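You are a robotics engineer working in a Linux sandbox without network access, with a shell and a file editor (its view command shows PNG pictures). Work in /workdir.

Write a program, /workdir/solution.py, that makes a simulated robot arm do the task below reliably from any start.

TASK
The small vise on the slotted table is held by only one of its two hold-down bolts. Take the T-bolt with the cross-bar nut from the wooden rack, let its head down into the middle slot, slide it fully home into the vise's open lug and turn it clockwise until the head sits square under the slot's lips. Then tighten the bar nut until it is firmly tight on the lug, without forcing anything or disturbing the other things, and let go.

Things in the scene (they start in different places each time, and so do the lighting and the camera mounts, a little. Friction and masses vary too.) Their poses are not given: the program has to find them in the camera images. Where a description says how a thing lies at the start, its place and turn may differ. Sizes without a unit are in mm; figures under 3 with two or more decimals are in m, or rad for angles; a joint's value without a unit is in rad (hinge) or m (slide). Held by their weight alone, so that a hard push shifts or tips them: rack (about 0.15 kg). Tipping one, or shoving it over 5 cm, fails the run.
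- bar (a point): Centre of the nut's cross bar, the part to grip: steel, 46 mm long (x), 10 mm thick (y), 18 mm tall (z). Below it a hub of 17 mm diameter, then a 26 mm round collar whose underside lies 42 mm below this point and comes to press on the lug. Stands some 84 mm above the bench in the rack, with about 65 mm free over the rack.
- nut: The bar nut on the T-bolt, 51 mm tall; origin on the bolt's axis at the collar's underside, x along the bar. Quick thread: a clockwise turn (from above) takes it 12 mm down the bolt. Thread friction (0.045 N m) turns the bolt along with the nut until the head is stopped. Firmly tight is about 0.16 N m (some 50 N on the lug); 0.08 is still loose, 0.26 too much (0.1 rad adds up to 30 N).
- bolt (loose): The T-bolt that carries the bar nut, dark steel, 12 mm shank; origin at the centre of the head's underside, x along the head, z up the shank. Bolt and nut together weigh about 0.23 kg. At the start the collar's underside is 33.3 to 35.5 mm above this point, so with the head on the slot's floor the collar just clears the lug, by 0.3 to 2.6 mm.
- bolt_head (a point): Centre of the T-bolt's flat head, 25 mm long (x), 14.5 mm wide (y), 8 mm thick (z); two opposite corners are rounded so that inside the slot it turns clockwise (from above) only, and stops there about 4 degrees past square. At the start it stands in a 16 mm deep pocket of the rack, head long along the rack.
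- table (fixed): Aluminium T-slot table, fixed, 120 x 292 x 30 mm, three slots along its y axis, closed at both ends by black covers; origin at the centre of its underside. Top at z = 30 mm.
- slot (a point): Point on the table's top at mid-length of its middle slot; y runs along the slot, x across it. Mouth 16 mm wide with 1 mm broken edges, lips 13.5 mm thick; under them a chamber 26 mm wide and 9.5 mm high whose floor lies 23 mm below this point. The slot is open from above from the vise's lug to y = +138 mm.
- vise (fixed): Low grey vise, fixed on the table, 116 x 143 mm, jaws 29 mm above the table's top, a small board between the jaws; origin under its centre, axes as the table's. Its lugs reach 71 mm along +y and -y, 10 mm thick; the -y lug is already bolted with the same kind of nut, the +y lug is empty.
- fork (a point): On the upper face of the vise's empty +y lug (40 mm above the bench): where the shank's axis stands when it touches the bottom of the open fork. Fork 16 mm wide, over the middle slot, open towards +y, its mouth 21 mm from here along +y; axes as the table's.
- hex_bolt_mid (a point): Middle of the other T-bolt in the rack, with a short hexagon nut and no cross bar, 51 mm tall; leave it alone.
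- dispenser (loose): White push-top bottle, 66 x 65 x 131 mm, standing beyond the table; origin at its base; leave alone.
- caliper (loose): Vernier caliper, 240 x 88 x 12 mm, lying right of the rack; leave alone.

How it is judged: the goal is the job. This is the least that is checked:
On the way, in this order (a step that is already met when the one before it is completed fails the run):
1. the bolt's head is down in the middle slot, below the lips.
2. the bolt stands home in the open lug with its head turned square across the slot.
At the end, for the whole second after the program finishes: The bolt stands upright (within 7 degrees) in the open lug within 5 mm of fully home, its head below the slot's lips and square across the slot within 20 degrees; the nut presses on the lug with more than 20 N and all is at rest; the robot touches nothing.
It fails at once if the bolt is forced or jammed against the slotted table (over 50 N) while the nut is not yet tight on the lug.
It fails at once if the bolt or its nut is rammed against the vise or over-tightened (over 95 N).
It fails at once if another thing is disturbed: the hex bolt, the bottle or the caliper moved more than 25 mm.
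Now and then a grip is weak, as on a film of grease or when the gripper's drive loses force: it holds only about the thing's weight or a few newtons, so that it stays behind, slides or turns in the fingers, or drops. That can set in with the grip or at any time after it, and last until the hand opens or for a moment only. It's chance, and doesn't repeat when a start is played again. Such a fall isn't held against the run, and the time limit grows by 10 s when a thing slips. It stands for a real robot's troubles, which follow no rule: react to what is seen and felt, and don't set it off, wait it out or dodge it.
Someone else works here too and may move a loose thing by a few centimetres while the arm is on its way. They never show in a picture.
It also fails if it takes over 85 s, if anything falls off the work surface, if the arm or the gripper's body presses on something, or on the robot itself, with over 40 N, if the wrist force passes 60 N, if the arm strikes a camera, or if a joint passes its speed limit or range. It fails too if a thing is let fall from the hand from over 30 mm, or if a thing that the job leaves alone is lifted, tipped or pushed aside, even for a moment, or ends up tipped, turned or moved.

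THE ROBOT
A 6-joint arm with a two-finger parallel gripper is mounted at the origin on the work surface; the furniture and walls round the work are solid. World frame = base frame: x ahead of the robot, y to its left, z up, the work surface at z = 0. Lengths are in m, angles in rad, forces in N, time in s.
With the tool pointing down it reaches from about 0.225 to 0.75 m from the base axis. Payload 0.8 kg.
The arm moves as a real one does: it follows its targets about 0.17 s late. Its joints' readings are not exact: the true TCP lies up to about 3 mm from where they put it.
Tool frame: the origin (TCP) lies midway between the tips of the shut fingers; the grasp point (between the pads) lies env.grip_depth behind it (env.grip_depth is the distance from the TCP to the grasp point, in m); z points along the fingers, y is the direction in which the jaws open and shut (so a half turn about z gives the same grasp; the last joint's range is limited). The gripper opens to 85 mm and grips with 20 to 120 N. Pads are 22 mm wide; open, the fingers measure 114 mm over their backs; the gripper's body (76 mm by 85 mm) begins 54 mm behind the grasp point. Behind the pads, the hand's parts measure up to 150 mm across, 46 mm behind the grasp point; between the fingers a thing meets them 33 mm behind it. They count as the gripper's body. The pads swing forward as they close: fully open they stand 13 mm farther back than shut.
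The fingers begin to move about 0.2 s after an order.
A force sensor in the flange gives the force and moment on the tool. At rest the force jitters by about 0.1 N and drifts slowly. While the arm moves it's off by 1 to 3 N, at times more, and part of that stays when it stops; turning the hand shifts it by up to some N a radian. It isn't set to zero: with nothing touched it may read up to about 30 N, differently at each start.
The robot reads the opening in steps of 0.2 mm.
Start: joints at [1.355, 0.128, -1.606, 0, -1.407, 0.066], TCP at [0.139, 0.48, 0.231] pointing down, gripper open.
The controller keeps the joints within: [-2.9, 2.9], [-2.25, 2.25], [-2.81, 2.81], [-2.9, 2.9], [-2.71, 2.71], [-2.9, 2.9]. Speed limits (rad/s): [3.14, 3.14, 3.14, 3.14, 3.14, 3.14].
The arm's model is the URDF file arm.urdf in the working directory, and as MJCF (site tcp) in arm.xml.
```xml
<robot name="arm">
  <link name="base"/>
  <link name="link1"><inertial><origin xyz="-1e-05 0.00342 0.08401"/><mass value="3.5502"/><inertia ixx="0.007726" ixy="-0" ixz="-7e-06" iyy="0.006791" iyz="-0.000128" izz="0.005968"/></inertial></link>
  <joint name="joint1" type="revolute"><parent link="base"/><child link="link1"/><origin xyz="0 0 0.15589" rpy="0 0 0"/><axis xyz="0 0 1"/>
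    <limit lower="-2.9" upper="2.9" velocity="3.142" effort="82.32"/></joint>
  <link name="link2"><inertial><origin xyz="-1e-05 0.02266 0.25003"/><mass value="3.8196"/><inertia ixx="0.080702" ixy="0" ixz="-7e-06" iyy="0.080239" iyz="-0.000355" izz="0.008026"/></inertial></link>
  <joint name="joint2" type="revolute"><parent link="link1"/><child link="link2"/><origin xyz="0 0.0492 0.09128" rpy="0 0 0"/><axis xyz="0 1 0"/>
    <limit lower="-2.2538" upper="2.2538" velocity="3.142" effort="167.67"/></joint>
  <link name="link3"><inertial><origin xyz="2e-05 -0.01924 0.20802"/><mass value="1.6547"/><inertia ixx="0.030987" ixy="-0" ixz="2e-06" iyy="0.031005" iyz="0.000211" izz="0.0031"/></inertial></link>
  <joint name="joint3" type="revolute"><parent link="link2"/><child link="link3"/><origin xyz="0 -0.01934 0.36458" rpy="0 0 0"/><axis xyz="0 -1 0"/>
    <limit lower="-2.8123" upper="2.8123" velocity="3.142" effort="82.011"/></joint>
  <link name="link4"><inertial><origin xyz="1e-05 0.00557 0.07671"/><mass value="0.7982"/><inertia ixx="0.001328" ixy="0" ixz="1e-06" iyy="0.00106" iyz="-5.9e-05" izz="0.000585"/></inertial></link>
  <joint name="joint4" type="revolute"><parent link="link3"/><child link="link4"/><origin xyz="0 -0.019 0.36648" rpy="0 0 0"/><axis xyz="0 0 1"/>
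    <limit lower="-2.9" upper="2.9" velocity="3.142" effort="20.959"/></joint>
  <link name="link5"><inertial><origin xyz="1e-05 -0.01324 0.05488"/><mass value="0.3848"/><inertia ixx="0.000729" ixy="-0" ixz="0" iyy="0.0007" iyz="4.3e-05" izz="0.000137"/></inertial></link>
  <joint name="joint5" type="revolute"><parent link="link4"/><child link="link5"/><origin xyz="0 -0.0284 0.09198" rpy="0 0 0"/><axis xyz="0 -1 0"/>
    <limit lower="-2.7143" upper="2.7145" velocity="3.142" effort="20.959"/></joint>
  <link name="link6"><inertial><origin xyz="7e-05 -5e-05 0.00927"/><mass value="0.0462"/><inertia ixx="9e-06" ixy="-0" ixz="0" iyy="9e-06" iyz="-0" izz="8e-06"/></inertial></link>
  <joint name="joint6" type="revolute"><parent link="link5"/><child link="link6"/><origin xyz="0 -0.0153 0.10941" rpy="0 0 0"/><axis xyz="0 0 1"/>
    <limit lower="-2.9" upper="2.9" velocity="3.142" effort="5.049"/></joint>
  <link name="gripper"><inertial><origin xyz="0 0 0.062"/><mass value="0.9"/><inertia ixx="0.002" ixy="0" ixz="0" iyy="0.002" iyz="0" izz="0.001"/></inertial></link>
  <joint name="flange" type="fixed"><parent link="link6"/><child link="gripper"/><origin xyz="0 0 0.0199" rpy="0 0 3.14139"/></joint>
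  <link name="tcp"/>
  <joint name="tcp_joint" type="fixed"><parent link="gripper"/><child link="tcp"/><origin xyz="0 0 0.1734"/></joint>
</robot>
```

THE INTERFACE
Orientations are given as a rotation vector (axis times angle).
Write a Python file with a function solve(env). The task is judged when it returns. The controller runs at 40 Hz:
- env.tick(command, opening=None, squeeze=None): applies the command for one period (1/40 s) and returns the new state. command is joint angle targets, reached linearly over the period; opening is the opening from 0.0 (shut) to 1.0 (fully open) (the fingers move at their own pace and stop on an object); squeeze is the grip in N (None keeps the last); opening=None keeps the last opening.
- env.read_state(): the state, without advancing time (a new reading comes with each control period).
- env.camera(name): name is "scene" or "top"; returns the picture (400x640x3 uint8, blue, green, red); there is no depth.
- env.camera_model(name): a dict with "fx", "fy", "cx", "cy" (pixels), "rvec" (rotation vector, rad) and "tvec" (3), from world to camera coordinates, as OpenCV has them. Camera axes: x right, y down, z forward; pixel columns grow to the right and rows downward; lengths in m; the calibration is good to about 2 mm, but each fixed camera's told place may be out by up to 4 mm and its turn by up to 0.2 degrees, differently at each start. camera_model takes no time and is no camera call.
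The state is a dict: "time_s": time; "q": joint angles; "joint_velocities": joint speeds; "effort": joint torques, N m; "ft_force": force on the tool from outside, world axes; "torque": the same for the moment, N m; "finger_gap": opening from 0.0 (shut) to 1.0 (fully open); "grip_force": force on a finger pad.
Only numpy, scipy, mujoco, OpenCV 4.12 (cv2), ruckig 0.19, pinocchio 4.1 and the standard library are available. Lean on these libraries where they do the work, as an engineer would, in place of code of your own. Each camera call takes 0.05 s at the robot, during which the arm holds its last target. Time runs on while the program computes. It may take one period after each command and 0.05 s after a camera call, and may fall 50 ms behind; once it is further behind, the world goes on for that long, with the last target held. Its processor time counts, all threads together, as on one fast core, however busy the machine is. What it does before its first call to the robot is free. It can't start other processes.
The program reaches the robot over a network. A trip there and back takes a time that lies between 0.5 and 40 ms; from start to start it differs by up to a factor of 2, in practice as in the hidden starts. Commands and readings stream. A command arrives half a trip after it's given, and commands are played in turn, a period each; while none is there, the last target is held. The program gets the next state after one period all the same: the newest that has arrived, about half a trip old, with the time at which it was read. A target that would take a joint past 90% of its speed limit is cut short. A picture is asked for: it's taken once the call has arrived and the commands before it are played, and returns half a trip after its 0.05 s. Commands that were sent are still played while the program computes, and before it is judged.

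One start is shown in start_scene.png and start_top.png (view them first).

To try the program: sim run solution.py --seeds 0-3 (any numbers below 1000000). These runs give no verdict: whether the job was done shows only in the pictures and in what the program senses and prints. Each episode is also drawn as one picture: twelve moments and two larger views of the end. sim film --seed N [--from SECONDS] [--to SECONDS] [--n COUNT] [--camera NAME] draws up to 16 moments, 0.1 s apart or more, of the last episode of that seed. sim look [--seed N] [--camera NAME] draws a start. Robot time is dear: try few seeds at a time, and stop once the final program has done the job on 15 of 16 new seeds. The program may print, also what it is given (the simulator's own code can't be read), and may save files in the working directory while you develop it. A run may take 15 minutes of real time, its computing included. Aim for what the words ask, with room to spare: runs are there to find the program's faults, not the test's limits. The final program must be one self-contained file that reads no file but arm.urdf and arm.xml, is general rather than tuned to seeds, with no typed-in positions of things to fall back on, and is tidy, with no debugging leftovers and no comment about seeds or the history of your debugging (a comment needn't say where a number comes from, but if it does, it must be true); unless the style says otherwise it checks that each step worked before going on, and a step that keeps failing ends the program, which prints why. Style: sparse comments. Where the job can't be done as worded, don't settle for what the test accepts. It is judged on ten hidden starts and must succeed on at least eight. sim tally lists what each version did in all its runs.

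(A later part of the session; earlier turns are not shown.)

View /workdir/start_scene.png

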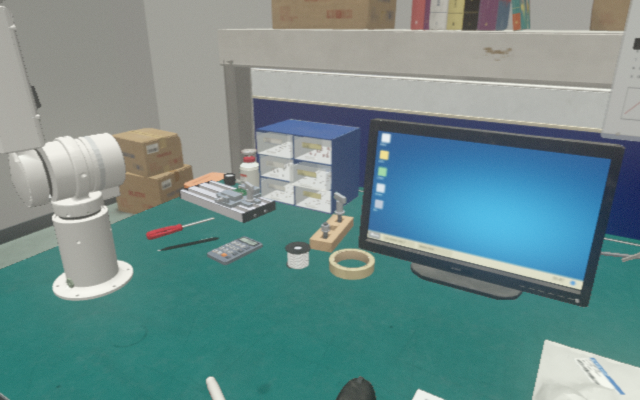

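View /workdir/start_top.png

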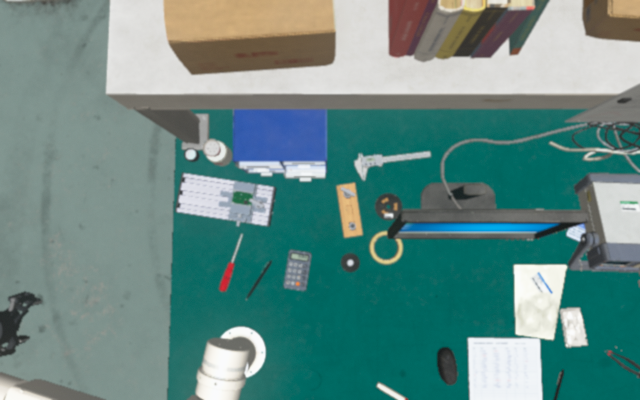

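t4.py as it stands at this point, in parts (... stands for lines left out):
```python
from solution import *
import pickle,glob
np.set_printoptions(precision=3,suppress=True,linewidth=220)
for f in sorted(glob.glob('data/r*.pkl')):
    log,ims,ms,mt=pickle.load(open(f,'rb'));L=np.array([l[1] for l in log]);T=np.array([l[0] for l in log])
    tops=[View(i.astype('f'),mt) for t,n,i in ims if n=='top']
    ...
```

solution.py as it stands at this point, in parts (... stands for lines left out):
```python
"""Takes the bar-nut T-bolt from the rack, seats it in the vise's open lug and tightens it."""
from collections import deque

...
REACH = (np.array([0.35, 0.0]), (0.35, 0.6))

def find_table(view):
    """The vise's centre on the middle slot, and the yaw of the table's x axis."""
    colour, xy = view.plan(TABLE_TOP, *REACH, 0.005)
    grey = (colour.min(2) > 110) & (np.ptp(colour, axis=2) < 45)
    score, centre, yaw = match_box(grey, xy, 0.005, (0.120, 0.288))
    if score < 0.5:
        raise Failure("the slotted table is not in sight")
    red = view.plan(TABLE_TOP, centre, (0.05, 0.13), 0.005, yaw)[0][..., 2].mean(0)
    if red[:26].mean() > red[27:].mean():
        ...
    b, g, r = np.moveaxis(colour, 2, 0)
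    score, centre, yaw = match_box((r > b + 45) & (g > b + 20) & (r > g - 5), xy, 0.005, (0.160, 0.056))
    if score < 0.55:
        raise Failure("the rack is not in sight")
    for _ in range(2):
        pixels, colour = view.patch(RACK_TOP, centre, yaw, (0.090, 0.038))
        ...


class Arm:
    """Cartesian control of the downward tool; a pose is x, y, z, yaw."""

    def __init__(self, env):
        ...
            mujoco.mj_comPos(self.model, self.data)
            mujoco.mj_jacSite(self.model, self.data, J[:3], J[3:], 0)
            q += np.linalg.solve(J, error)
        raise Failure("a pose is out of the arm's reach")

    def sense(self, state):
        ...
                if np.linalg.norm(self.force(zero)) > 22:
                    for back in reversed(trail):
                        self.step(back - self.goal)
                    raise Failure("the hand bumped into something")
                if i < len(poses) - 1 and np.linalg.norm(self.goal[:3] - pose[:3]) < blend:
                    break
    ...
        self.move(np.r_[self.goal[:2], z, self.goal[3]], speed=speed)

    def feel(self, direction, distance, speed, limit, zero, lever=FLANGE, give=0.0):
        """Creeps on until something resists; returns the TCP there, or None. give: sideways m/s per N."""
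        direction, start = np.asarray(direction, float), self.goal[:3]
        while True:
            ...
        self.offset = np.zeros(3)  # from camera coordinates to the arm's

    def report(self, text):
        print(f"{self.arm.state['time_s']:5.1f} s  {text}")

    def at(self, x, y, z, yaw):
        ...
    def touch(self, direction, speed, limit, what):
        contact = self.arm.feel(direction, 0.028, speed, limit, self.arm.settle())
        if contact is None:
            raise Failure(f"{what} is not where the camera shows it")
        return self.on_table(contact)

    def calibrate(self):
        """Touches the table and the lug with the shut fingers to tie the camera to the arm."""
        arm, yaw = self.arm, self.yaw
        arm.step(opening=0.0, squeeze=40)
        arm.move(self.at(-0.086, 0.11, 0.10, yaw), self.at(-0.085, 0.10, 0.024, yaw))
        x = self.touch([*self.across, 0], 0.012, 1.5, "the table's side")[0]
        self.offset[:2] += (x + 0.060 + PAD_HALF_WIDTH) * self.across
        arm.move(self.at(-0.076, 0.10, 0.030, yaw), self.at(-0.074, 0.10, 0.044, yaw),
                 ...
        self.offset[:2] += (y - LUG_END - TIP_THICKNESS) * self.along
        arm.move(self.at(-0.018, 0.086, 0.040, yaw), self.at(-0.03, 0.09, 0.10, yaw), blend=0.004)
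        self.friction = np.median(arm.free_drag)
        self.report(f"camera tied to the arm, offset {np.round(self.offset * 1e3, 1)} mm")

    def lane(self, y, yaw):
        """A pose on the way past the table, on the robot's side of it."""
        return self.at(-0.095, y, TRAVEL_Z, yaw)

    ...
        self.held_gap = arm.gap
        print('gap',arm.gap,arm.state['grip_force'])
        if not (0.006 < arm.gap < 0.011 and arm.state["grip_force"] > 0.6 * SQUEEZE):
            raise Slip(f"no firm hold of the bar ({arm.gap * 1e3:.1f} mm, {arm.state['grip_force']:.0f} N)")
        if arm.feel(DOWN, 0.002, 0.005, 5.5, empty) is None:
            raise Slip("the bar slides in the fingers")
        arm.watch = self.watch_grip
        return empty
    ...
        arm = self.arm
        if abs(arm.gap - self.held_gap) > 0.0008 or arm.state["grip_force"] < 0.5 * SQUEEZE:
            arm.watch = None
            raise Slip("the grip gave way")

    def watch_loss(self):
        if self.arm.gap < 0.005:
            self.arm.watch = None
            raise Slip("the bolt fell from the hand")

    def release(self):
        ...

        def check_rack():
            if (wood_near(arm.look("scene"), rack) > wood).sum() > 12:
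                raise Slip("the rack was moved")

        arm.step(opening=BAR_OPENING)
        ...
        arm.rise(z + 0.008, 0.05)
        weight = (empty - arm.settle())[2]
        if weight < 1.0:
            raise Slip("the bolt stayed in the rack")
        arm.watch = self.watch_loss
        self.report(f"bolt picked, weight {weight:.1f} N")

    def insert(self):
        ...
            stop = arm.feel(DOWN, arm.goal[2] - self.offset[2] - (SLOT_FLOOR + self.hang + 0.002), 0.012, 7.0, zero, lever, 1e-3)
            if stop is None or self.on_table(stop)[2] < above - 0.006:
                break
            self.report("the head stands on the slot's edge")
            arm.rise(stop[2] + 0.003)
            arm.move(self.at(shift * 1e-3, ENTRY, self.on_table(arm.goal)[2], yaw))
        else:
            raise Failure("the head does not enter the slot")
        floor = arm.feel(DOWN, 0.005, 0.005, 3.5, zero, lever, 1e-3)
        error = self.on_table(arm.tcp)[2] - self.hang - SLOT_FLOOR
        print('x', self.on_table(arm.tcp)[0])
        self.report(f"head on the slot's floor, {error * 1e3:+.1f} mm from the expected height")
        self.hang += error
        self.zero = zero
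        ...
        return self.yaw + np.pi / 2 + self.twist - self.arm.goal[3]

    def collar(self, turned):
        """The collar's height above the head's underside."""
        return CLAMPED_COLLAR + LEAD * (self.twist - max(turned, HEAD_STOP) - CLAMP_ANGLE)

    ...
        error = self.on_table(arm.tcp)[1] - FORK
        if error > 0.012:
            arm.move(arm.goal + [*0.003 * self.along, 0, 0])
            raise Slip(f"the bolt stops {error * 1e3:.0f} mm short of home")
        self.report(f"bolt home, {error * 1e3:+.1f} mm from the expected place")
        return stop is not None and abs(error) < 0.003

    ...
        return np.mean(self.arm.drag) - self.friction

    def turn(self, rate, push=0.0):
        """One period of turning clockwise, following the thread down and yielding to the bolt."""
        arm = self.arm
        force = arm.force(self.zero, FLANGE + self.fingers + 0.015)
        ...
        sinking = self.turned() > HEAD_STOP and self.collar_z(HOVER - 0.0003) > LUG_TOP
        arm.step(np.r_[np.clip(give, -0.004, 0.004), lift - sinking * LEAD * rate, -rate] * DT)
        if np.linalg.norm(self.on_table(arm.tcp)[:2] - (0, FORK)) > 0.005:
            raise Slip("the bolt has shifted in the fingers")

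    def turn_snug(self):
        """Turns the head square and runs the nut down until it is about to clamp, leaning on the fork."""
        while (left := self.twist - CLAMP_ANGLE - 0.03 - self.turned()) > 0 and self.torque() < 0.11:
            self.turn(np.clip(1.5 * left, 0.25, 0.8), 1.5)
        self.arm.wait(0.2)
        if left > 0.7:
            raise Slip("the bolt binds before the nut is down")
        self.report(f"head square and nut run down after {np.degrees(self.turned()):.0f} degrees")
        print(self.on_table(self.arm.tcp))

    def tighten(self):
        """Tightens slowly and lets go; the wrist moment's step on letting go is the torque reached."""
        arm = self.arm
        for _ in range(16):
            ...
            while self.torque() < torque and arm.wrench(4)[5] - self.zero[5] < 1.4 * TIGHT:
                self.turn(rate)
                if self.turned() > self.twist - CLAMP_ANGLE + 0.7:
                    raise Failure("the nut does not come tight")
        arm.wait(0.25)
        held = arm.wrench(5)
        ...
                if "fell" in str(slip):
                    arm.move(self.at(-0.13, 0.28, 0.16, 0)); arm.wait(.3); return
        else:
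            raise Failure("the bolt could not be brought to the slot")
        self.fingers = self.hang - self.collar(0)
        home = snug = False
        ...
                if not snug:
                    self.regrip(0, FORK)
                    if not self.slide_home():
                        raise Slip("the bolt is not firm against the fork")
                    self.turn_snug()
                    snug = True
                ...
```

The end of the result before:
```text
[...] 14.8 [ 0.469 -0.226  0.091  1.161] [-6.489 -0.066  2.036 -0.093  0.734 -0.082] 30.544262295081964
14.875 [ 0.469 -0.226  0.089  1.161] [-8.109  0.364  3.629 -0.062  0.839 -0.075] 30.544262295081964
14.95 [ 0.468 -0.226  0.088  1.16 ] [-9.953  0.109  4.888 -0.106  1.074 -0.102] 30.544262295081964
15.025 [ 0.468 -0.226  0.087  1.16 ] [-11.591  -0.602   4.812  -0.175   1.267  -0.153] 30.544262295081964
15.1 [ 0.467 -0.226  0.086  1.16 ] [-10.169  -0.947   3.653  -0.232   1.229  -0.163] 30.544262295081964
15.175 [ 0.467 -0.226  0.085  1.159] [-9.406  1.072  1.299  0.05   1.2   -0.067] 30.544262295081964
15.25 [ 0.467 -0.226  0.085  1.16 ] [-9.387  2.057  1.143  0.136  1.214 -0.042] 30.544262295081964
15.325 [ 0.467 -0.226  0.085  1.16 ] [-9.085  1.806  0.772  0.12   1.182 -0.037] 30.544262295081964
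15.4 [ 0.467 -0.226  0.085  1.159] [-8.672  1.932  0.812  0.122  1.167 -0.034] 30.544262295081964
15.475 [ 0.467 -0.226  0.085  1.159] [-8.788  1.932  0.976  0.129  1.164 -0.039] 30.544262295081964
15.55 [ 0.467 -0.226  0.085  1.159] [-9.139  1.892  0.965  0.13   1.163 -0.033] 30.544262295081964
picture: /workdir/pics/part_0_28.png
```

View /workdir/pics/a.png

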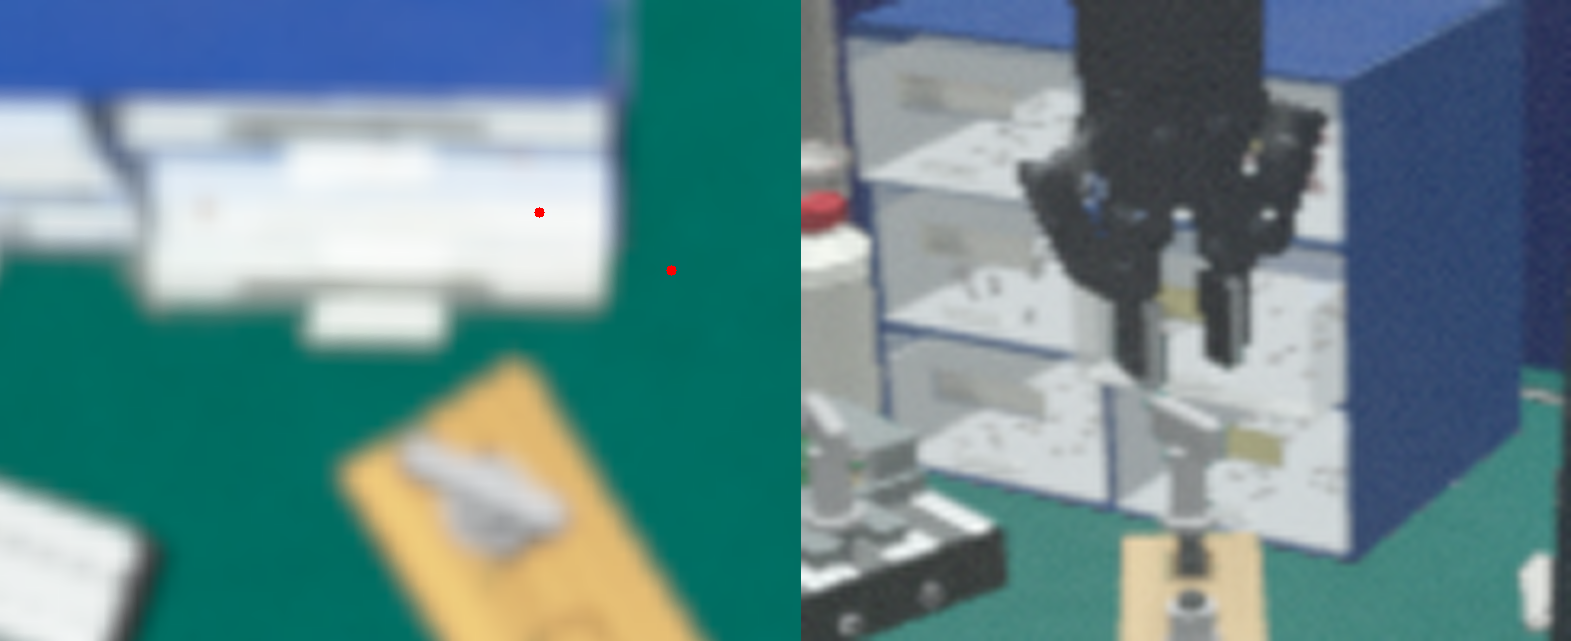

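```bash
cd /workdir; cat > solution.py <<'E'
"""Takes the bar-nut T-bolt from the rack, seats it in the vise's open lug and tightens it."""
from collections import deque, namedtuple

import cv2
import mujoco
import numpy as np
from ruckig import InputParameter, OutputParameter, Result, Ruckig, Synchronization
from scipy.optimize import least_squares
from scipy.special import ndtr

DT = 1 / 40
DOWN = (0, 0, -1)
REACH = (np.array([0.35, 0.0]), (0.35, 0.6))  # centre and half size of the area searched
TABLE_TOP, SLOT_FLOOR, LUG_TOP, RACK_TOP, POCKET_FLOOR = 0.030, 0.007, 0.040, 0.028, 0.0125
LUG_END, FORK, ENTRY = 0.071, 0.050, 0.092  # along the slot, from the vise's centre
POCKET_PITCH = 0.050
COLLAR, CLAMPED_COLLAR = 0.0344, 0.0315  # above the head's underside
BAR, GRIP = 0.042, 0.0365  # the bar's centre and the fingertips, above the collar
HOVER = 0.0008  # the head above the slot's floor
LEAD = 0.012 / (2 * np.pi)
HEAD_STOP = np.radians(94)
CLAMP_ANGLE = np.radians(-162)  # the bar against the slot, about where the nut begins to clamp
FLANGE, PAD_HALF_WIDTH, TIP_THICKNESS, STROKE = 0.1734, 0.011, 0.007, 0.085
TRAVEL_Z, LINKAGE_Z = 0.143, 0.125
SQUEEZE, TIGHT = 70, 0.16

# turn: the hand against the bar; shift: along the bar; height: the TCP above the collar
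Grasp = namedtuple("Grasp", "turn shift height width opening")
SIDE = Grasp(0.0, 0.0, GRIP, 0.010, 0.026)
GRASPS = (SIDE, SIDE._replace(shift=-0.008), SIDE._replace(shift=0.008), Grasp(-np.pi / 2, 0.0, 0.030, 0.046, 0.060))


class Failure(Exception):
    pass


class Retry(Failure):
    """A step went wrong in a way that a fresh grip may mend."""


def unit(angle):
    return np.array([np.cos(angle), np.sin(angle)])


def wrap(angle, period=np.pi):
    return (angle + period / 2) % period - period / 2


def local(xy, centre, yaw):
    return (xy - centre) @ np.c_[unit(yaw), unit(yaw + np.pi / 2)]


class View:
    def __init__(self, image, model):
        self.image = image
        self.K = np.array([[model["fx"], 0, model["cx"]], [0, model["fy"], model["cy"]], [0, 0, 1]])
        self.R = cv2.Rodrigues(np.asarray(model["rvec"], float))[0]
        self.t = np.asarray(model["tvec"], float).ravel()
        self.eye = -self.R.T @ self.t

    def project(self, points):
        c = (np.asarray(points) @ self.R.T + self.t) @ self.K.T
        return c[..., :2] / c[..., 2:]

    def on_plane(self, pixels, z):
        rays = np.c_[pixels, np.ones(len(pixels))] @ np.linalg.inv(self.K).T @ self.R
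        return self.eye[:2] + rays[:, :2] * (z - self.eye[2]) / rays[:, 2:]

    def plan(self, z, centre, half, step, yaw=0.0):
        """The picture resampled on a level plane, first axis along yaw. Returns colours and places."""
        a, b = (np.arange(-round(h / step), round(h / step) + 1) * step for h in half)
        xy = centre + a[:, None, None] * unit(yaw) + b[None, :, None] * unit(yaw + np.pi / 2)
        uv = self.project(np.dstack([xy, np.full(xy.shape[:2], z)])).astype(np.float32)
        return cv2.remap(self.image, uv, None, cv2.INTER_LINEAR), xy

    def patch(self, z, centre, yaw, half):
        """The pixels inside a level rectangle, and their colours."""
        u, v = self.project([*centre, z]).astype(int)
        r = int(np.hypot(*half) * self.K[0, 0] / (self.eye[2] - z)) + 4
        rows, columns = self.image.shape[:2]
        pixels = np.mgrid[max(u - r, 0):min(u + r, columns), max(v - r, 0):min(v + r, rows)].reshape(2, -1).T
        pixels = pixels[(np.abs(local(self.on_plane(pixels, z), centre, yaw)) < half).all(1)]
        return pixels, self.image[pixels[:, 1], pixels[:, 0]]


def is_wood(colour, margin=40):
    b, g, r = np.moveaxis(colour, -1, 0)
    return (r > b + margin) & (g > b + margin / 2) & (r > g - 5)


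def soft_box(xy, centre, yaw, size, blur):
    d, h = local(xy, centre, yaw), np.asarray(size) / 2
    return (ndtr((h - d) / blur) - ndtr((-h - d) / blur)).prod(1)


def soft_disc(xy, centre, radius, blur):
    return ndtr((radius - np.linalg.norm(xy - centre, axis=1)) / blur)


def fit_shapes(shapes, values, start, scale):
    """Fits the parameters of blurred shapes of unknown brightness to pixel values."""
    start, scale = np.asarray(start, float), np.asarray(scale, float)

    def residual(p):
        A = np.column_stack([np.ones(len(values)), *shapes(start + p * scale)])
        return A @ np.linalg.lstsq(A, values, rcond=None)[0] - values

    fit = least_squares(residual, np.zeros(len(start)), method="lm", max_nfev=120, xtol=1e-3, ftol=1e-4)
    return start + fit.x * scale


def match_box(mask, xy, step, size):
    """Score (1 is perfect), place and turn of the best filled rectangle with an empty rim."""
    n = int(np.hypot(*size) / 2 / step) + 5
    grid = np.mgrid[-n:n + 1, -n:n + 1].reshape(2, -1).T * step
    matches = []
    for yaw in np.radians(np.arange(-90, 90, 5)):
        inner = soft_box(grid, 0, yaw, size, step / 2)
        rim = soft_box(grid, 0, yaw, np.add(size, 6 * step), step / 2) - inner
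        kernel = (inner / inner.sum() - rim / rim.sum()).reshape(2 * n + 1, -1).astype(np.float32)
        score = cv2.filter2D(mask.astype(np.float32), -1, kernel, borderType=cv2.BORDER_CONSTANT)
        i = np.unravel_index(score.argmax(), score.shape)
        matches.append((score[i], xy[i], yaw))
    return max(matches, key=lambda match: match[0])


def find_vise(view):
    """The vise's centre on the middle slot, and the yaw of the table's x axis."""
    colour, xy = view.plan(TABLE_TOP, *REACH, 0.005)
    grey = (colour.min(2) > 110) & (np.ptp(colour, axis=2) < 45)
    score, centre, yaw = match_box(grey, xy, 0.005, (0.120, 0.288))
    if score < 0.5:
        raise Failure("the slotted table is not in sight")
    red = view.plan(TABLE_TOP, centre, (0.05, 0.13), 0.005, yaw)[0][..., 2].mean(0)
    if red[:26].mean() > red[27:].mean():  # the vise darkens the -y half
        yaw += np.pi
    for _ in range(2):
        pixels, colour = view.patch(TABLE_TOP, centre, yaw, (0.072, 0.135))
        xy = view.on_plane(pixels, TABLE_TOP)
        d = local(xy, centre, yaw)
        edge = (np.abs(d[:, 0]) > 0.048) & ((d[:, 1] > 0.01) | (d[:, 1] < -0.1))
        p = fit_shapes(lambda p: [soft_box(xy[edge], centre + p[0] * unit(yaw), p[1], (p[2], 1), p[3])],
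                       colour[edge, 2], [0, yaw, 0.12, 0.002], [1e-3, 1e-2, 1e-3, 1e-3])
        centre, yaw = centre + p[0] * unit(yaw), p[1]

    # The lugs' tips are a falling and a rising edge, a known distance apart.
    colour, xy = view.plan(LUG_TOP, centre, (0.018, 0.135), 0.001, yaw)
    profile = np.r_[colour[:6, :, 2], colour[-6:, :, 2]].mean(0)
    slope = np.gradient(cv2.GaussianBlur(profile[None], (0, 0), 1.5)[0])
    half = round(LUG_END / 0.001)
    tips = np.maximum(slope[2 * half:], 0) * np.maximum(-slope[:-2 * half], 0)
    peak = np.abs(np.arange(len(tips)) - tips.argmax()) < 4
    return np.average(xy[len(xy) // 2, half:-half], axis=0, weights=tips * peak), wrap(yaw, 2 * np.pi)


def find_rack(view):
    colour, xy = view.plan(RACK_TOP, *REACH, 0.005)
    score, centre, yaw = match_box(is_wood(colour), xy, 0.005, (0.160, 0.056))
    if score < 0.5:
        raise Failure("the rack is not in sight")
    for _ in range(2):
        pixels, colour = view.patch(RACK_TOP, centre, yaw, (0.090, 0.038))
        xy = view.on_plane(pixels, RACK_TOP)
        edge = (np.abs(local(xy, centre, yaw)) > (0.074, 0.021)).any(1)
        p = fit_shapes(lambda p: [soft_box(xy[edge], p[:2], p[2], p[3:5], p[5])], colour[edge, 2] - colour[edge, 0],
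                       [*centre, yaw, 0.16, 0.056, 0.002], [1e-3, 1e-3, 1e-2, 1e-3, 1e-3, 1e-3])
        centre, yaw = p[:2], p[2]
    return centre, yaw


def fit_bar(view, pocket):
    """Contrast, place and turn of a cross bar above the pocket; the contrast is low where there is none."""
    bar_z, collar_z = POCKET_FLOOR + COLLAR + BAR + 0.007, POCKET_FLOOR + COLLAR + 0.004
    pixels, colour = view.patch(bar_z, pocket, 0, (0.031, 0.031))
    near = np.linalg.norm(view.on_plane(pixels, bar_z) - pocket, axis=1) < 0.031
    top, collar = view.on_plane(pixels[near], bar_z), view.on_plane(pixels[near], collar_z)
    steel = colour[near, 0] - 0.12 * colour[near, 2]  # about the same on the wood and on the bench

    def shapes(p):
        bar = soft_box(top, p[:2], p[2], (0.046, 0.010), p[5])
        return bar, (1 - bar) * soft_disc(collar, p[3:5], 0.013, p[5])

    yaw = max(np.radians(np.arange(0, 180, 10)), key=lambda a: soft_box(top, pocket, a, (0.046, 0.010), 0.003) @ steel)
    p = fit_shapes(shapes, steel, [*pocket, yaw, *pocket, 0.002], [1e-3, 1e-3, 3e-2, 1e-3, 1e-3, 1e-3])
    ends = [np.average(steel, weights=soft_disc(top, pocket + s * 0.018 * unit(p[2]), 0.003, 0.001)) for s in (1, -1)]
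    return min(ends) - np.median(steel), (p[:2] + pocket) / 2, p[2]


def find_bar(view, rack, rack_yaw):
    fits = [fit_bar(view, rack + side * POCKET_PITCH * unit(rack_yaw)) for side in (-1, 0, 1)]
    contrast, place, yaw = max(fits, key=lambda fit: fit[0])
    if contrast < 22:
        raise Failure("the bolt stands neither in the rack nor in the slot")
    return place, yaw


def find_furniture(view, vise, table_yaw):
    """Points of the large things around, the slotted table excepted, as seen at the finger linkage's height."""
    step = 0.003
    colour, xy = view.plan(LINKAGE_Z, *REACH, step)
    b, g, r = np.moveaxis(colour, 2, 0)
    low = view.eye[:2] + (xy - view.eye[:2]) * (view.eye[2] - TABLE_TOP) / (view.eye[2] - LINKAGE_Z)
    table = (np.abs(local(low, vise, table_yaw) - (0, 0.055)) < (0.068, 0.165)).all(2)
    mask = ((r > 0.6 * g) | (b > g + 25)) & ~is_wood(colour, 30) & ~table
    mask = cv2.morphologyEx(mask.astype(np.uint8), cv2.MORPH_OPEN, np.ones((5, 5)))
    _, labels, stats, _ = cv2.connectedComponentsWithStats(mask)
    return xy[(mask > 0) & (stats[labels, cv2.CC_STAT_AREA] * step ** 2 > 0.012)]


def clearance(furniture, grasp, place, yaw):
    d = np.abs(local(furniture, place + grasp.shift * unit(yaw), yaw + grasp.turn))
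    d -= (0.014, 0.033 + grasp.opening / 2)
    return (np.linalg.norm(np.maximum(d, 0), axis=1) + np.minimum(d.max(1), 0)).min(initial=np.inf)


def rack_moved(before, now, rack):
    """Whether wood has appeared around the rack; the hand can only hide some."""
    u, v = before.project([*rack, RACK_TOP]).astype(int)
    window = np.s_[max(v - 25, 0):v + 25, max(u - 55, 0):u + 55]
    was = cv2.dilate(is_wood(before.image[window], 22).astype(np.uint8), np.ones((3, 3)))
    return (is_wood(now.image[window]) > was).sum() > 12


def find_in_slot(before, now, vise, yaw):
    """How far along the slot a newly arrived bolt stands, or None."""
    area = (0.072, vise + 0.11 * unit(yaw + np.pi / 2), (0.07, 0.085), 0.002, yaw)
    (old, xy), (new, _) = before.plan(*area), now.plan(*area)
    points = local(xy[np.abs(new - old).max(2) > 14], vise, yaw)
    if len(points) < 25:
        return None
    x, y = np.percentile(points, (3, 97), axis=0).mean(0)
    upright = np.percentile(np.linalg.norm(points - (x, y), axis=1), 95) < 0.034
    return y if upright and abs(x) < 0.008 else None


class Arm:
    """Cartesian control of the downward tool; a pose is x, y, z, yaw."""

    def __init__(self, env):
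        self.env = env
        self.model = mujoco.MjModel.from_xml_path("arm.xml")
        self.data = mujoco.MjData(self.model)
        self.wrenches = deque(maxlen=8)
        self.wrist_efforts = deque(maxlen=4)
        self.creep_efforts = []
        self.watch = None
        self.sense(env.read_state())
        self.q = np.array(self.state["q"])
        R = self.fk(self.q)[1]
        self.goal = np.r_[self.tcp, np.arctan2(R[1, 0], R[0, 0])]

    def fk(self, q):
        self.data.qpos[:] = q
        mujoco.mj_kinematics(self.model, self.data)
        return self.data.site_xpos[0].copy(), self.data.site_xmat[0].reshape(3, 3).copy()

    def ik(self, pose):
        c, s = unit(pose[3])
        q, J, target = self.q.copy(), np.zeros((6, 6)), np.array([[c, s, 0], [s, -c, 0], [0, 0, -1]])
        for _ in range(20):
            p, R = self.fk(q)
            turn = target @ R.T
            error = np.r_[pose[:3] - p, (turn - turn.T)[[2, 0, 1], [1, 2, 0]] / 2]
            if np.abs(error).max() < 1e-6 and (np.abs(q) < self.model.jnt_range[:, 1] - 0.02).all():
                return q
            mujoco.mj_comPos(self.model, self.data)
            mujoco.mj_jacSite(self.model, self.data, J[:3], J[3:], 0)
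            q += np.linalg.solve(J, error)
        raise Failure("a pose is out of the arm's reach")

    def sense(self, state):
        self.state = state
        self.tcp = self.fk(state["q"])[0]
        self.gap = state["finger_gap"] * STROKE
        self.wrenches.append(np.r_[state["ft_force"], state["torque"]])
        self.wrist_efforts.append(state["effort"][5])
        if 0.02 < abs(state["joint_velocities"][5]) < 0.4:
            self.creep_efforts.append(abs(state["effort"][5]))

    def wrench(self, n=2):
        return np.mean(list(self.wrenches)[-n:], axis=0)

    def force(self, zero, lever=FLANGE):
        """The contact force since zero. Sideways it comes from the moments, which drift far less."""
        w = self.wrench() - zero
        return np.array([-w[4] / lever, w[3] / lever, w[2]])

    def step(self, change=0.0, **hand):
        self.goal = self.goal + change
        self.q = self.ik(self.goal)
        self.sense(self.env.tick(self.q, **hand))
        if self.watch:
            self.watch()

    def wait(self, seconds, **hand):
        for _ in range(round(seconds / DT)):
            self.step(**hand)

    def settle(self):
        self.wait(0.4)
        return self.wrench(5)

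    def move(self, *poses, speed=0.35, blend=0.025):
        """Straight lines through the poses, with rounded corners; backs off from a bump."""
        planner, plan, out = Ruckig(4, DT), InputParameter(4), OutputParameter(4)
        plan.synchronization = Synchronization.Phase
        plan.current_position = list(self.goal)
        plan.max_velocity = [speed] * 3 + [1.6]
        plan.max_acceleration = [1.0] * 3 + [5.0]
        plan.max_jerk = [8.0] * 3 + [40.0]
        zero, trail = self.wrench(), deque([self.goal], maxlen=16)
        for i, pose in enumerate(poses):
            plan.target_position = list(pose)
            result = Result.Working
            while result == Result.Working:
                result = planner.update(plan, out)
                out.pass_to_input(plan)
                self.step(np.array(out.new_position) - self.goal)
                trail.append(self.goal)
                if np.linalg.norm(self.force(zero)) > 22:
                    for back in reversed(trail):
                        self.step(back - self.goal)
                    raise Failure("the hand bumped into something")
                if i < len(poses) - 1 and np.linalg.norm(self.goal[:3] - pose[:3]) < blend:
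                    break

    def to_height(self, z, speed=0.2):
        self.move(np.r_[self.goal[:2], z, self.goal[3]], speed=speed)

    def feel(self, direction, distance, speed, limit, zero, lever=FLANGE, give=0.0):
        """Creeps on until something resists; returns the TCP there, or None. give: sideways m/s per N."""
        direction, start = np.asarray(direction, float), self.goal[:3]
        while True:
            force = self.force(zero, lever)
            arrived = (self.goal[:3] - start) @ direction >= distance
            if arrived or -force @ direction > limit:
                self.wait(0.1)
                if -self.force(zero, lever) @ direction > limit:
                    contact = self.tcp
                    self.step(np.r_[direction * ((contact - self.goal[:3]) @ direction), 0])
                    return contact
                if arrived:
                    return None
            side = np.r_[force[:2], 0]
            side -= direction * (side @ direction)
            self.step(np.r_[speed * direction + np.clip(give * side, -0.005, 0.005), 0] * DT)

    def look(self, name, frames=1):
        image = np.mean([self.env.camera(name) for _ in range(frames)], axis=0, dtype=np.float32)
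        return View(image, self.env.camera_model(name))


class Job:
    def __init__(self, env):
        self.arm = Arm(env)
        self.first_view = self.arm.look("top", 2)
        self.vise, self.yaw = find_vise(self.first_view)
        self.across, self.along = unit(self.yaw), unit(self.yaw + np.pi / 2)
        self.offset = np.zeros(3)  # from the top camera's coordinates to the arm's
        self.friction = None  # of the last joint
        self.twist = None  # the bar against the bolt's head, as found
        self.grasps = list(GRASPS)
        self.grasp = SIDE
        self.held_gap = self.zero = None

    def report(self, text):
        print(f"{self.arm.state['time_s']:5.1f} s  {text}")

    def at(self, x, y, z, yaw):
        """A pose from table coordinates, whose origin is under the vise's centre."""
        return np.r_[np.r_[self.vise + x * self.across + y * self.along, z] + self.offset, yaw]

    def on_table(self, point):
        return np.r_[local(point[:2] - self.offset[:2], self.vise, self.yaw), point[2] - self.offset[2]]

    def lane(self, y, yaw):
        """A pose on the way past the table, on the robot's side of it."""
        return self.at(-0.095, y, TRAVEL_Z, yaw)

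    def entry_yaw(self):
        """The bar's yaw with the head along the slot."""
        return self.yaw + np.pi / 2 + self.twist

    def turned(self):
        return self.entry_yaw() - self.arm.goal[3]

    def collar(self, turned=0.0):
        """The collar's height above the head's underside."""
        return CLAMPED_COLLAR + LEAD * (self.twist - max(turned, HEAD_STOP) - CLAMP_ANGLE)

    def grip_z(self, lift):
        """The fingertips' height with the head lifted off the slot's floor, or the collar resting on the lug."""
        return max(LUG_TOP, SLOT_FLOOR + lift + self.collar(self.turned())) + GRIP

    def touch(self, direction, speed, limit, what):
        contact = self.arm.feel(direction, 0.028, speed, limit, self.arm.settle())
        if contact is None:
            raise Failure(f"{what} is not where the camera shows it")
        return self.on_table(contact)

    def calibrate(self):
        """Touches the table and the lug with the shut fingers to tie the camera to the arm."""
        arm, yaw = self.arm, self.yaw
        arm.step(opening=0.0, squeeze=40)
        arm.move(self.at(-0.088, 0.11, 0.10, yaw), self.at(-0.086, 0.10, 0.024, yaw))
        x = self.touch([*self.across, 0], 0.012, 1.5, "the table's side")[0]
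        self.offset[:2] += (x + 0.060 + PAD_HALF_WIDTH) * self.across
        arm.move(self.at(-0.076, 0.10, 0.030, yaw), self.at(-0.074, 0.10, 0.044, yaw),
                 self.at(-0.020, 0.094, 0.042, yaw), self.at(-0.016, 0.094, 0.0355, yaw), blend=0.004)
        self.offset[2] += self.touch(DOWN, 0.006, 3.0, "the table's top")[2] - TABLE_TOP
        arm.move(self.at(-0.016, 0.093, 0.034, yaw))
        y = self.touch([*-self.along, 0], 0.012, 1.5, "the lug")[1]
        self.offset[:2] += (y - LUG_END - TIP_THICKNESS) * self.along
        arm.move(self.at(-0.018, 0.086, 0.040, yaw), self.at(-0.03, 0.09, 0.10, yaw), blend=0.004)
        if np.abs(self.offset).max() > 0.014:
            raise Failure("the camera and the touches disagree about the table")
        self.friction = np.median(arm.creep_efforts)
        self.report(f"camera tied to the arm, offset {np.round(self.offset * 1e3, 1)} mm")

    def grip(self):
        """Closes on the standing bolt's bar and proves the hold by pressing down."""
        arm = self.arm
        self.zero = arm.settle()
        arm.wait(0.25, opening=0.0, squeeze=SQUEEZE)
        for _ in range(20):
            arm.step()
            if arm.state["grip_force"] > 0.7 * SQUEEZE:
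                break
        arm.wait(0.15)
        if not -0.004 < arm.gap - self.grasp.width < 0.002 or arm.state["grip_force"] < 0.6 * SQUEEZE:
            raise Retry(f"no firm hold of the bar ({arm.gap * 1e3:.1f} mm, {arm.state['grip_force']:.0f} N)")
        if arm.feel(DOWN, 0.002, 0.005, 5.0, self.zero) is None:
            raise Retry("the bar slides in the fingers")
        self.held_gap = arm.gap
        arm.watch = self.watch_grip

    def watch_grip(self):
        arm = self.arm
        if abs(arm.gap - self.held_gap) > 0.001 or arm.state["grip_force"] < 0.5 * SQUEEZE:
            arm.watch = None
            # The bar has stayed behind: take back the turn that is still on its way.
            prised = np.clip((arm.gap - self.held_gap) / (2 * PAD_HALF_WIDTH), 0, 0.3)
            change = np.array([0, 0, 0, arm.q[5] - arm.state["q"][5] + prised]) / 8
            for _ in range(8):
                arm.step(change)
            raise Retry("the grip gave way")

    def watch_loss(self):
        if self.arm.gap < self.held_gap / 2:
            self.arm.watch = None
            raise Retry("the bolt fell from the hand")

    def release(self):
        arm = self.arm
        arm.watch = None
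        arm.wait(0.45, opening=self.grasp.opening / STROKE)
        for _ in range(40):
            if abs(arm.gap - self.grasp.opening) < 0.002:
                return
            arm.step()
        raise Failure("the fingers do not open")

    def withdraw(self, y):
        arm = self.arm
        self.release()
        arm.to_height(max(TRAVEL_Z, arm.goal[2]))
        arm.move(self.lane(min(y, self.on_table(arm.goal)[1] + 0.1), arm.goal[3]), self.lane(y, arm.goal[3]))
        arm.wait(0.2)

    def lower_over_bar(self, z):
        arm = self.arm
        clear = arm.feel(DOWN, arm.goal[2] - z - 0.001, 0.03, 3.5, arm.wrench(4)) is None
        if clear:
            arm.to_height(z)
        return clear

    def pick(self):
        arm = self.arm
        scene, top = arm.look("scene"), arm.look("top", 2)
        rack, rack_yaw = find_rack(top)
        place, bar_yaw = find_bar(top, rack, rack_yaw)
        twist = wrap(bar_yaw - rack_yaw - 0.4) + 0.4
        if self.twist is None:
            self.twist = twist
        bar_yaw = rack_yaw + twist
        furniture = find_furniture(top, self.vise, self.yaw)
        grasp = self.grasp = max(self.grasps, key=lambda g: min(clearance(furniture, g, place, bar_yaw), 0.006))
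        xy, yaw = place + self.offset[:2] + grasp.shift * unit(bar_yaw), bar_yaw + grasp.turn
        z = POCKET_FLOOR + self.collar() + grasp.height + self.offset[2]

        def check_rack():
            if rack_moved(scene, arm.look("scene"), rack):
                raise Retry("the rack was moved")

        arm.step(opening=grasp.opening / STROKE)
        way = [self.lane(y, yaw) for y in (0.03, -0.10) if y < self.on_table(arm.goal)[1]]
        arm.move(*way, np.r_[xy, TRAVEL_Z, yaw], np.r_[xy, z + 0.028, yaw], blend=0.02)
        arm.wait(0.15)
        check_rack()
        if not self.lower_over_bar(z):
            check_rack()
            self.grasps.append(self.grasps.pop(self.grasps.index(grasp)))
            raise Retry("the hand is blocked above the bar")
        check_rack()
        self.grip()
        arm.to_height(z + 0.008, 0.05)
        weight = (self.zero - arm.settle())[2]
        if weight < 1.0:
            raise Retry("the bolt stayed in the rack")
        arm.watch = self.watch_loss
        self.report(f"bolt picked, weight {weight:.1f} N" + ("" if grasp == SIDE else f", {grasp}"))

    def insert(self):
        """Lets the head down onto the slot's floor. Returns whether the bolt sits in the hand as it should."""
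        arm, grasp = self.arm, self.grasp
        hang = self.collar() + grasp.height

        def above_slot(z, shift=0.0, turn=0.0):
            bar_yaw = self.entry_yaw() + turn
            return self.at(shift, ENTRY, z, bar_yaw + grasp.turn) + [*grasp.shift * unit(bar_yaw), 0, 0]

        yaw, top = above_slot(0)[3], TABLE_TOP + hang
        arm.move(np.r_[arm.goal[:2], TRAVEL_Z, arm.goal[3]], self.lane(-0.10, (yaw + arm.goal[3]) / 2),
                 self.lane(0.06, yaw), above_slot(top + 0.030), above_slot(top + 0.016))
        tries = [(s, 0.0) for s in (0, 2, -2, 4, -4, 6, -6)] + [(s, t) for s in (0, 2, -2) for t in (0.13, -0.13)]
        for shift, turn in tries:
            arm.move(above_slot(self.on_table(arm.goal)[2], shift * 1e-3, turn))
            self.zero = arm.settle()
            distance = self.on_table(arm.goal)[2] - (SLOT_FLOOR + hang + 0.002)
            stop = arm.feel(DOWN, distance, 0.012, 7.0, self.zero, FLANGE + hang, 1e-3)
            if stop is None or self.on_table(stop)[2] < top - 0.006:
                break
            self.report("the head stands on the slot's edge")
            arm.to_height(stop[2] + 0.003)
        else:
            raise Failure("the head does not enter the slot")
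        self.twist += turn
        floor = arm.feel(DOWN, 0.005, 0.005, 3.5, self.zero, FLANGE + hang, 1e-3)
        error = self.on_table(arm.tcp)[2] - hang - SLOT_FLOOR
        self.report(f"head on the slot's floor, {error * 1e3:+.1f} mm from the expected height")
        return grasp == SIDE and floor is not None and abs(error) < 0.0007

    def straddle_in_slot(self, y):
        """Brings the open fingers down around the bar of the bolt standing in the slot."""
        arm, yaw = self.arm, self.entry_yaw()
        self.release()
        arm.to_height(max(arm.goal[2], 0.115))
        self.grasp = SIDE
        arm.step(opening=0.4)
        arm.move(self.at(0, y, self.on_table(arm.goal)[2], yaw), self.at(0, y, 0.11, yaw), blend=0.005)
        arm.wait(0.2)
        if not self.lower_over_bar(self.grip_z(0) + self.offset[2]):
            raise Failure("the fingers do not pass the bar of the bolt in the slot")

    def bring_to_slot(self):
        """Returns whether the bolt, now in the slot, is still held."""
        for _ in range(5):
            carrying = False
            try:
                self.pick()
                carrying = True
                if self.insert():
                    return True
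                self.straddle_in_slot(ENTRY)
                return False
            except Retry as reason:
                self.report(reason)
                self.withdraw(0.30 if carrying else 0.0)
            if carrying:
                y = find_in_slot(self.first_view, self.arm.look("top", 2), self.vise, self.yaw)
                if y is not None:
                    self.straddle_in_slot(y)
                    return False
        raise Failure("the bolt could not be brought to the slot")

    def regrip(self, y):
        """Lets the bolt stand free in the slot and grips it afresh."""
        self.release()
        self.arm.move(self.at(0, y, self.grip_z(0), self.arm.goal[3] + 0.01))
        self.grip()

    def slide_home(self):
        """Returns whether the shank met the fork's bottom firmly, and at the right place."""
        arm, back, lever = self.arm, [*-self.along, 0], FLANGE + GRIP + 0.01
        arm.watch = self.watch_grip
        arm.to_height(self.grip_z(HOVER) + self.offset[2])
        arm.wait(0.15)
        stop = arm.feel(back, self.on_table(arm.goal)[1] - FORK - 0.008, 0.025, 3.0, self.zero, lever, 1e-3)
        if stop is None:
            stop = arm.feel(back, self.on_table(arm.goal)[1] - FORK + 0.006, 0.006, 2.0, self.zero, lever, 1e-3)
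        error = self.on_table(arm.tcp)[1] - FORK
        if error > 0.012:
            arm.move(arm.goal + [*0.003 * self.along, 0, 0])
            raise Retry(f"the bolt stops {error * 1e3:.0f} mm short of home")
        self.report(f"bolt home, {error * 1e3:+.1f} mm from the expected place")
        return stop is not None and abs(error) < 0.0035

    def torque(self):
        """The clockwise torque while turning, from the motor: the wrist sensor's drifts with the turn."""
        return np.mean(self.arm.wrist_efforts) - self.friction

    def turn(self, rate, push=0.0):
        """One period of turning clockwise, following the thread down and yielding to the bolt."""
        arm = self.arm
        force = arm.force(self.zero, FLANGE + GRIP + 0.015)
        give = 3.0 * (arm.tcp - arm.goal[:3])[:2] + 6e-4 * (force[:2] - push * self.along)
        lift = 8e-5 * (force[2] - np.clip(force[2], -4.0, 2.0))
        sinking = self.turned() > HEAD_STOP and self.grip_z(HOVER - 0.0003) > LUG_TOP + GRIP
        arm.step(np.r_[np.clip(give, -0.004, 0.004), lift - sinking * LEAD * rate, -rate] * DT)
        if np.linalg.norm(self.on_table(arm.tcp)[:2] - (0, FORK)) > 0.005:
            raise Retry("the bolt has shifted in the fingers")

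    def turn_snug(self):
        """Turns the head square and runs the nut down until it is about to clamp, leaning on the fork."""
        while (left := self.twist - CLAMP_ANGLE - 0.03 - self.turned()) > 0 and self.torque() < 0.11:
            self.turn(np.clip(1.5 * left, 0.25, 0.8), 1.5)
        self.arm.wait(0.2)
        if left > 0.7:
            raise Retry("the bolt binds before the nut is down")
        self.report(f"head square and nut run down after {np.degrees(self.turned()):.0f} degrees")

    def tighten(self):
        """Tightens slowly and lets go; the wrist moment's step on letting go is the torque reached."""
        arm = self.arm
        for _ in range(16):
            self.turn(0.0)
        for rate, torque in ((0.15, 0.6 * TIGHT), (0.06, TIGHT - 0.006)):
            while self.torque() < torque and arm.wrench(4)[5] - self.zero[5] < 1.4 * TIGHT:
                self.turn(rate)
                if self.turned() > self.twist - CLAMP_ANGLE + 0.7:
                    raise Failure("the nut does not come tight")
        arm.wait(0.25)
        held = arm.wrench(5)
        self.release()
        step = held - arm.settle()
        torque, side = step[5], np.linalg.norm(step[:2])
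        if torque < 0.85 * TIGHT or side > 4.0:
            raise Retry(f"the nut is not surely tight ({torque:.3f} N m with {side:.1f} N sideways)")
        self.report(f"nut tight at {torque:.3f} N m, bar at {np.degrees(self.twist - self.turned()):.0f} degrees")

    def fasten(self, held):
        home = snug = False
        for _ in range(6):
            try:
                if not home:
                    if not held:
                        self.regrip(self.on_table(self.arm.goal)[1])
                    held = False
                    self.slide_home()
                    home = True
                if not snug:
                    self.regrip(FORK)
                    if not self.slide_home():
                        raise Retry("the bolt is not firm against the fork")
                    self.turn_snug()
                    snug = True
                self.regrip(FORK)
                self.tighten()
                return
            except Retry as reason:
                self.report(reason)
        raise Failure("the bolt could not be fastened")

    def run(self):
        self.calibrate()
        held = self.bring_to_slot()
        try:
            self.fasten(held)
        finally:
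            self.release()
            self.arm.to_height(TRAVEL_Z)
            self.arm.wait(0.3)


def solve(env):
    try:
        Job(env).run()
        print("Done.")
    except Failure as failure:
        print("Stopped:", failure)
E
rm part_head.py part_vis.py part_job.py
cat > mk.sh <<'E'
(cat solution.py; echo "INJECT=${1:-None}"; echo "${2:-}"; cat part_dev.py) > dev.py
E
cat > t5.py <<'E'
from solution import *
import pickle,glob,time
np.set_printoptions(precision=1,suppress=True,linewidth=220)
def ev(f,v):
    c,y=find_vise(v);rc,ry=find_rack(v);fits=[fit_bar(v,rc+s*.05*unit(ry)) for s in(-1,0,1)];p,by=find_bar(v,rc,ry);by=ry+wrap(by-ry-.4)+.4
    F=find_furniture(v,c,y)
    print(f[5:],c*1e3,np.array([a[0] for a in fits]),p*1e3,'%.0f'%np.degrees(by),np.array([clearance(F,g,p,by) for g in GRASPS])*1e3,end=' ');return c,y,rc
for f in sorted(glob.glob('data/p*.pkl')):
    d=pickle.load(open(f,'rb'));ev(f,View(np.mean(d['top'][:2],0).astype('f'),d['top_m']));print()
for f in sorted(glob.glob('data/r*.pkl')):
    log,ims,ms,mt=pickle.load(open(f,'rb'));tops=[View(i.astype('f'),mt) for t,n,i in ims if n=='top'];S=[View(i.astype('f'),ms) for t,n,i in ims if n=='scene']
    c,y,rc=ev(f,tops[2])
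    sh=[rack_moved(S[0],View(np.roll(S[1].image,k,(0,1)),ms),rc) for k in((3,0),(-3,0),(0,6),(0,-6))]
    L=np.array([l[1] for l in log]);T=np.array([l[0] for l in log])
    print('moved %.1f'%(np.linalg.norm(find_rack(tops[0])[0]-rc)*1e3),int(rack_moved(S[0],S[1],rc)),int(rack_moved(S[0],S[2],rc)),all(sh),find_in_slot(tops[0],tops[-1],c,y),np.percentile(L[T=='insert',16],[0,50]) if (T=='insert').any() else '')
E
python t5.py
```

```text
p0.pkl [432.8 -62.6] [-2.  -1.8 83.2] [ 481.4 -343.6] 24 [59.1 66.6 51.7 47. ] 
p1.pkl [439.6 -40.7] [47.7  1.3 -2.6] [ 381.6 -239.7] -20 [ 92.5 100.   85.   65.9] 
p10.pkl [442.1 -79.5] [71.9 -0.5  4.1] [ 359.9 -265.2] -27 [111.7 118.2 105.5  94.3] 
p11.pkl [414.3 -19.5] [-2.6 -2.  83.2] [ 472.3 -336.7] -24 [47.2 47.3 47.2 79.2] 
p12.pkl [425.9 -39. ] [66.5  4.1  3.8] [ 387.1 -283.5] 41 [92.7 87.4 88.7 62.2] 
p13.pkl [447. -37.] [-2.8 -2.6 75.3] [ 459.3 -251.6] 27 [37.8 45.8 29.8 -2.5] 
p14.pkl [448.9 -26.8] [84.6 -0.8 -0.6] [ 358.2 -267.2] -36 [108.2 113.3 103.5 101.7] 
p15.pkl [422.4 -53.2] [79.6  0.1 -1.1] [ 372.7 -323. ] 29 [49.4 48.4 51.6 68.6] 
p2.pkl [ 421.6 -113.3] [-3.2 -0.7 63.9] [ 480.8 -300.2] 3 [22.9 30.9 14.9 24.6] 
p3.pkl [442.3 -16.8] [55.4 -2.   2. ] [ 384.7 -307.5] 19 [76.6 72.2 81.6 74.7] 
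p4.pkl [429.8 -60.3] [67.6 -0.2 -1. ] [ 376.  -210.9] -23 [ 93.8 101.5  86.2  61.7] 
p5.pkl [448.1 -23.9] [-0.5  0.4 69.5] [ 469.3 -277.5] 44 [34.5 42.5 26.5 -8.3] 
p6.pkl [441.  -14.3] [63.5  3.1  1.3] [ 394.9 -283.6] 28 [102.7 103.7  94.7  56.1] 
p7.pkl [437.2 -30. ] [80.1  3.2  1.8] [ 359.4 -264.8] 57 [108.9 114.7 103.4  97.7] 
p8.pkl [445.4 -18.2] [ 1.1 -1.5 60. ] [ 463.7 -275.9] 86 [ 8.5 16.1  2.4 20.7] 
p9.pkl [455.4  -3.9] [ 0.5 -2.4 79.7] [ 480.6 -307.3] 5 [26.6 34.2 19.3 30.4] 
r452_2345.pkl [420.5 -31.1] [78.  -4.5 -2.9] [ 351.  -282.6] 40 [ 96.5  93.4 100.2 102.3] moved 0.0 0 0 True 0.053 [98.2 98.2]
r452_2378.pkl [ 421.7 -113.7] [-1.  -0.9 63. ] [ 480.8 -300.2] 3 [22.9 30.9 14.9 24.5] moved 0.0 0 0 True None [98.1 98.2]
r452_2390.pkl [425.5 -35.8] [-1.2 -2.  70.2] [ 475.6 -277.5] 44 [ 32.   40.   24.  -12.8] moved 0.0 0 0 True None [ 0.  69.8]
r452_2399.pkl [442.9 -16.4] [54.1  0.4  0.5] [ 358.5 -302.3] 15 [78.7 76.6 80.8 95.4] moved 0.0 0 0 True 0.05299999999999999 [98.2 98.2]
r452_2412.pkl [433.1 -62.5] [-4.2 -2.4 82.8] [ 481.4 -343.6] 24 [59.1 66.5 51.6 47.1] moved 0.0 0 0 True None [98.1 98.1]
r452_2442.pkl [430.1 -60.4] [67.  -0.8 -0.7] [ 376.  -210.9] -23 [ 93.8 101.5  86.2  62.4] moved 0.0 0 0 True None [109.3 109.3]
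r452_2443.pkl [422.2 -10.1] [64.6 -0.7 -4.6] [ 370.4 -256.6] 35 [112.  111.8 104.4  78.1] moved 0.0 0 0 True 0.05299999999999999 [98.1 98.2]
r452_2445.pkl [439.6 -39.7] [47.1  0.6 -2.7] [ 381.6 -239.7] -20 [ 92.5 100.   85.   65.8] moved 0.0 0 0 True None [112.  112.1]
r452_2454.pkl [448.3 -23.8] [ 0.1  0.2 66.4] [ 469.3 -277.5] 44 [34.5 42.5 26.5 -8.3] moved 0.0 0 0 True 0.053009999999999995 [98.2 98.2]
r452_2482.pkl [436.8 -50.8] [ 0.   3.5 72.6] [ 438.4 -251.3] 50 [29.3 36.7 22.2 10.2] moved 0.0 0 0 True 0.051 [68.4 68.4]
r452_2505.pkl [404.9 -60. ] [76.4  2.4  2. ] [ 366.4 -243.6] 26 [113.7 121.5 105.8  73.2] moved 0.0 0 0 True None [ 0. 70.]
r452_2506.pkl [437.3 -29.2] [79.4  3.   1.1] [ 359.4 -264.8] 57 [108.9 114.7 103.4  97.7] moved 0.0 0 0 True None [136.3 136.4]
r452_2512.pkl [ 437.6 -131.9] [60.3 -0.   2. ] [ 363.3 -322.7] 8 [51.3 52.2 51.3 83.3] moved 0.0 0 0 False 0.094 [ 0.  69.7]
r452_2590.pkl [442.8 -33.2] [71.4  1.   3.1] [ 386.4 -275.8] 18 [ 99.7  98.3 101.7  62.5] moved 0.0 0 0 True 0.053000000000000005 [68.4 68.5]
r452_2595.pkl [434.5 -30.4] [-0.4 -0.5 73.4] [ 471.2 -220.4] 67 [-4.7 -2.2 -7.2 -2.1] moved 0.0 0 0 False None 
r452_2635.pkl [124.7 141.7] [-2.  -3.4 81.1] [ 465.6 -298.9] 24 [45.1 51.3 37.1  0.3] moved 0.0 0 0 True None [68.2 68.3]
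r452_2703.pkl [441.1 -14.7] [60.1  2.6  1.8] [ 394.9 -283.6] 28 [102.7 103.7  94.7  56.1] moved 0.0 0 0 True None [117.1 117.2]
r452_2708.pkl [445.6 -18.2] [ 1.4 -3.1 59. ] [ 463.7 -275.9] 86 [ 8.5 16.   2.4 20.7] moved 0.0 0 0 True 0.056 [98.1 98.2]
r452_2735.pkl [436.1 -40.6] [-1.9 -1.7 54.2] [ 465.5 -303.8] 27 [54.9 62.9 46.9  9.6] moved 0.0 0 0 False 0.052000000000000005 [98.1 98.2]
r452_2776.pkl [ 424.1 -115.8] [50.7  2.   0.6] [ 382.6 -287.1] 50 [ 96.7 104.3  89.1  72.2] moved 0.0 0 0 True None [ 0.  69.8]
r452_2799.pkl [448.7  -5.1] [ 3.6  5.1 83. ] [ 463.3 -229.2] -26 [ 9.9 17.1  2.7 -7.9] moved 0.0 0 0 True 0.08360999999999999 [ 0.  69.9]
r452_2865.pkl [429.  -77.6] [-1.3 -1.5 86.8] [ 483. -356.] 4 [54.  58.2 50.3 53. ] moved 0.0 0 0 True None [68.4 68.5]
```

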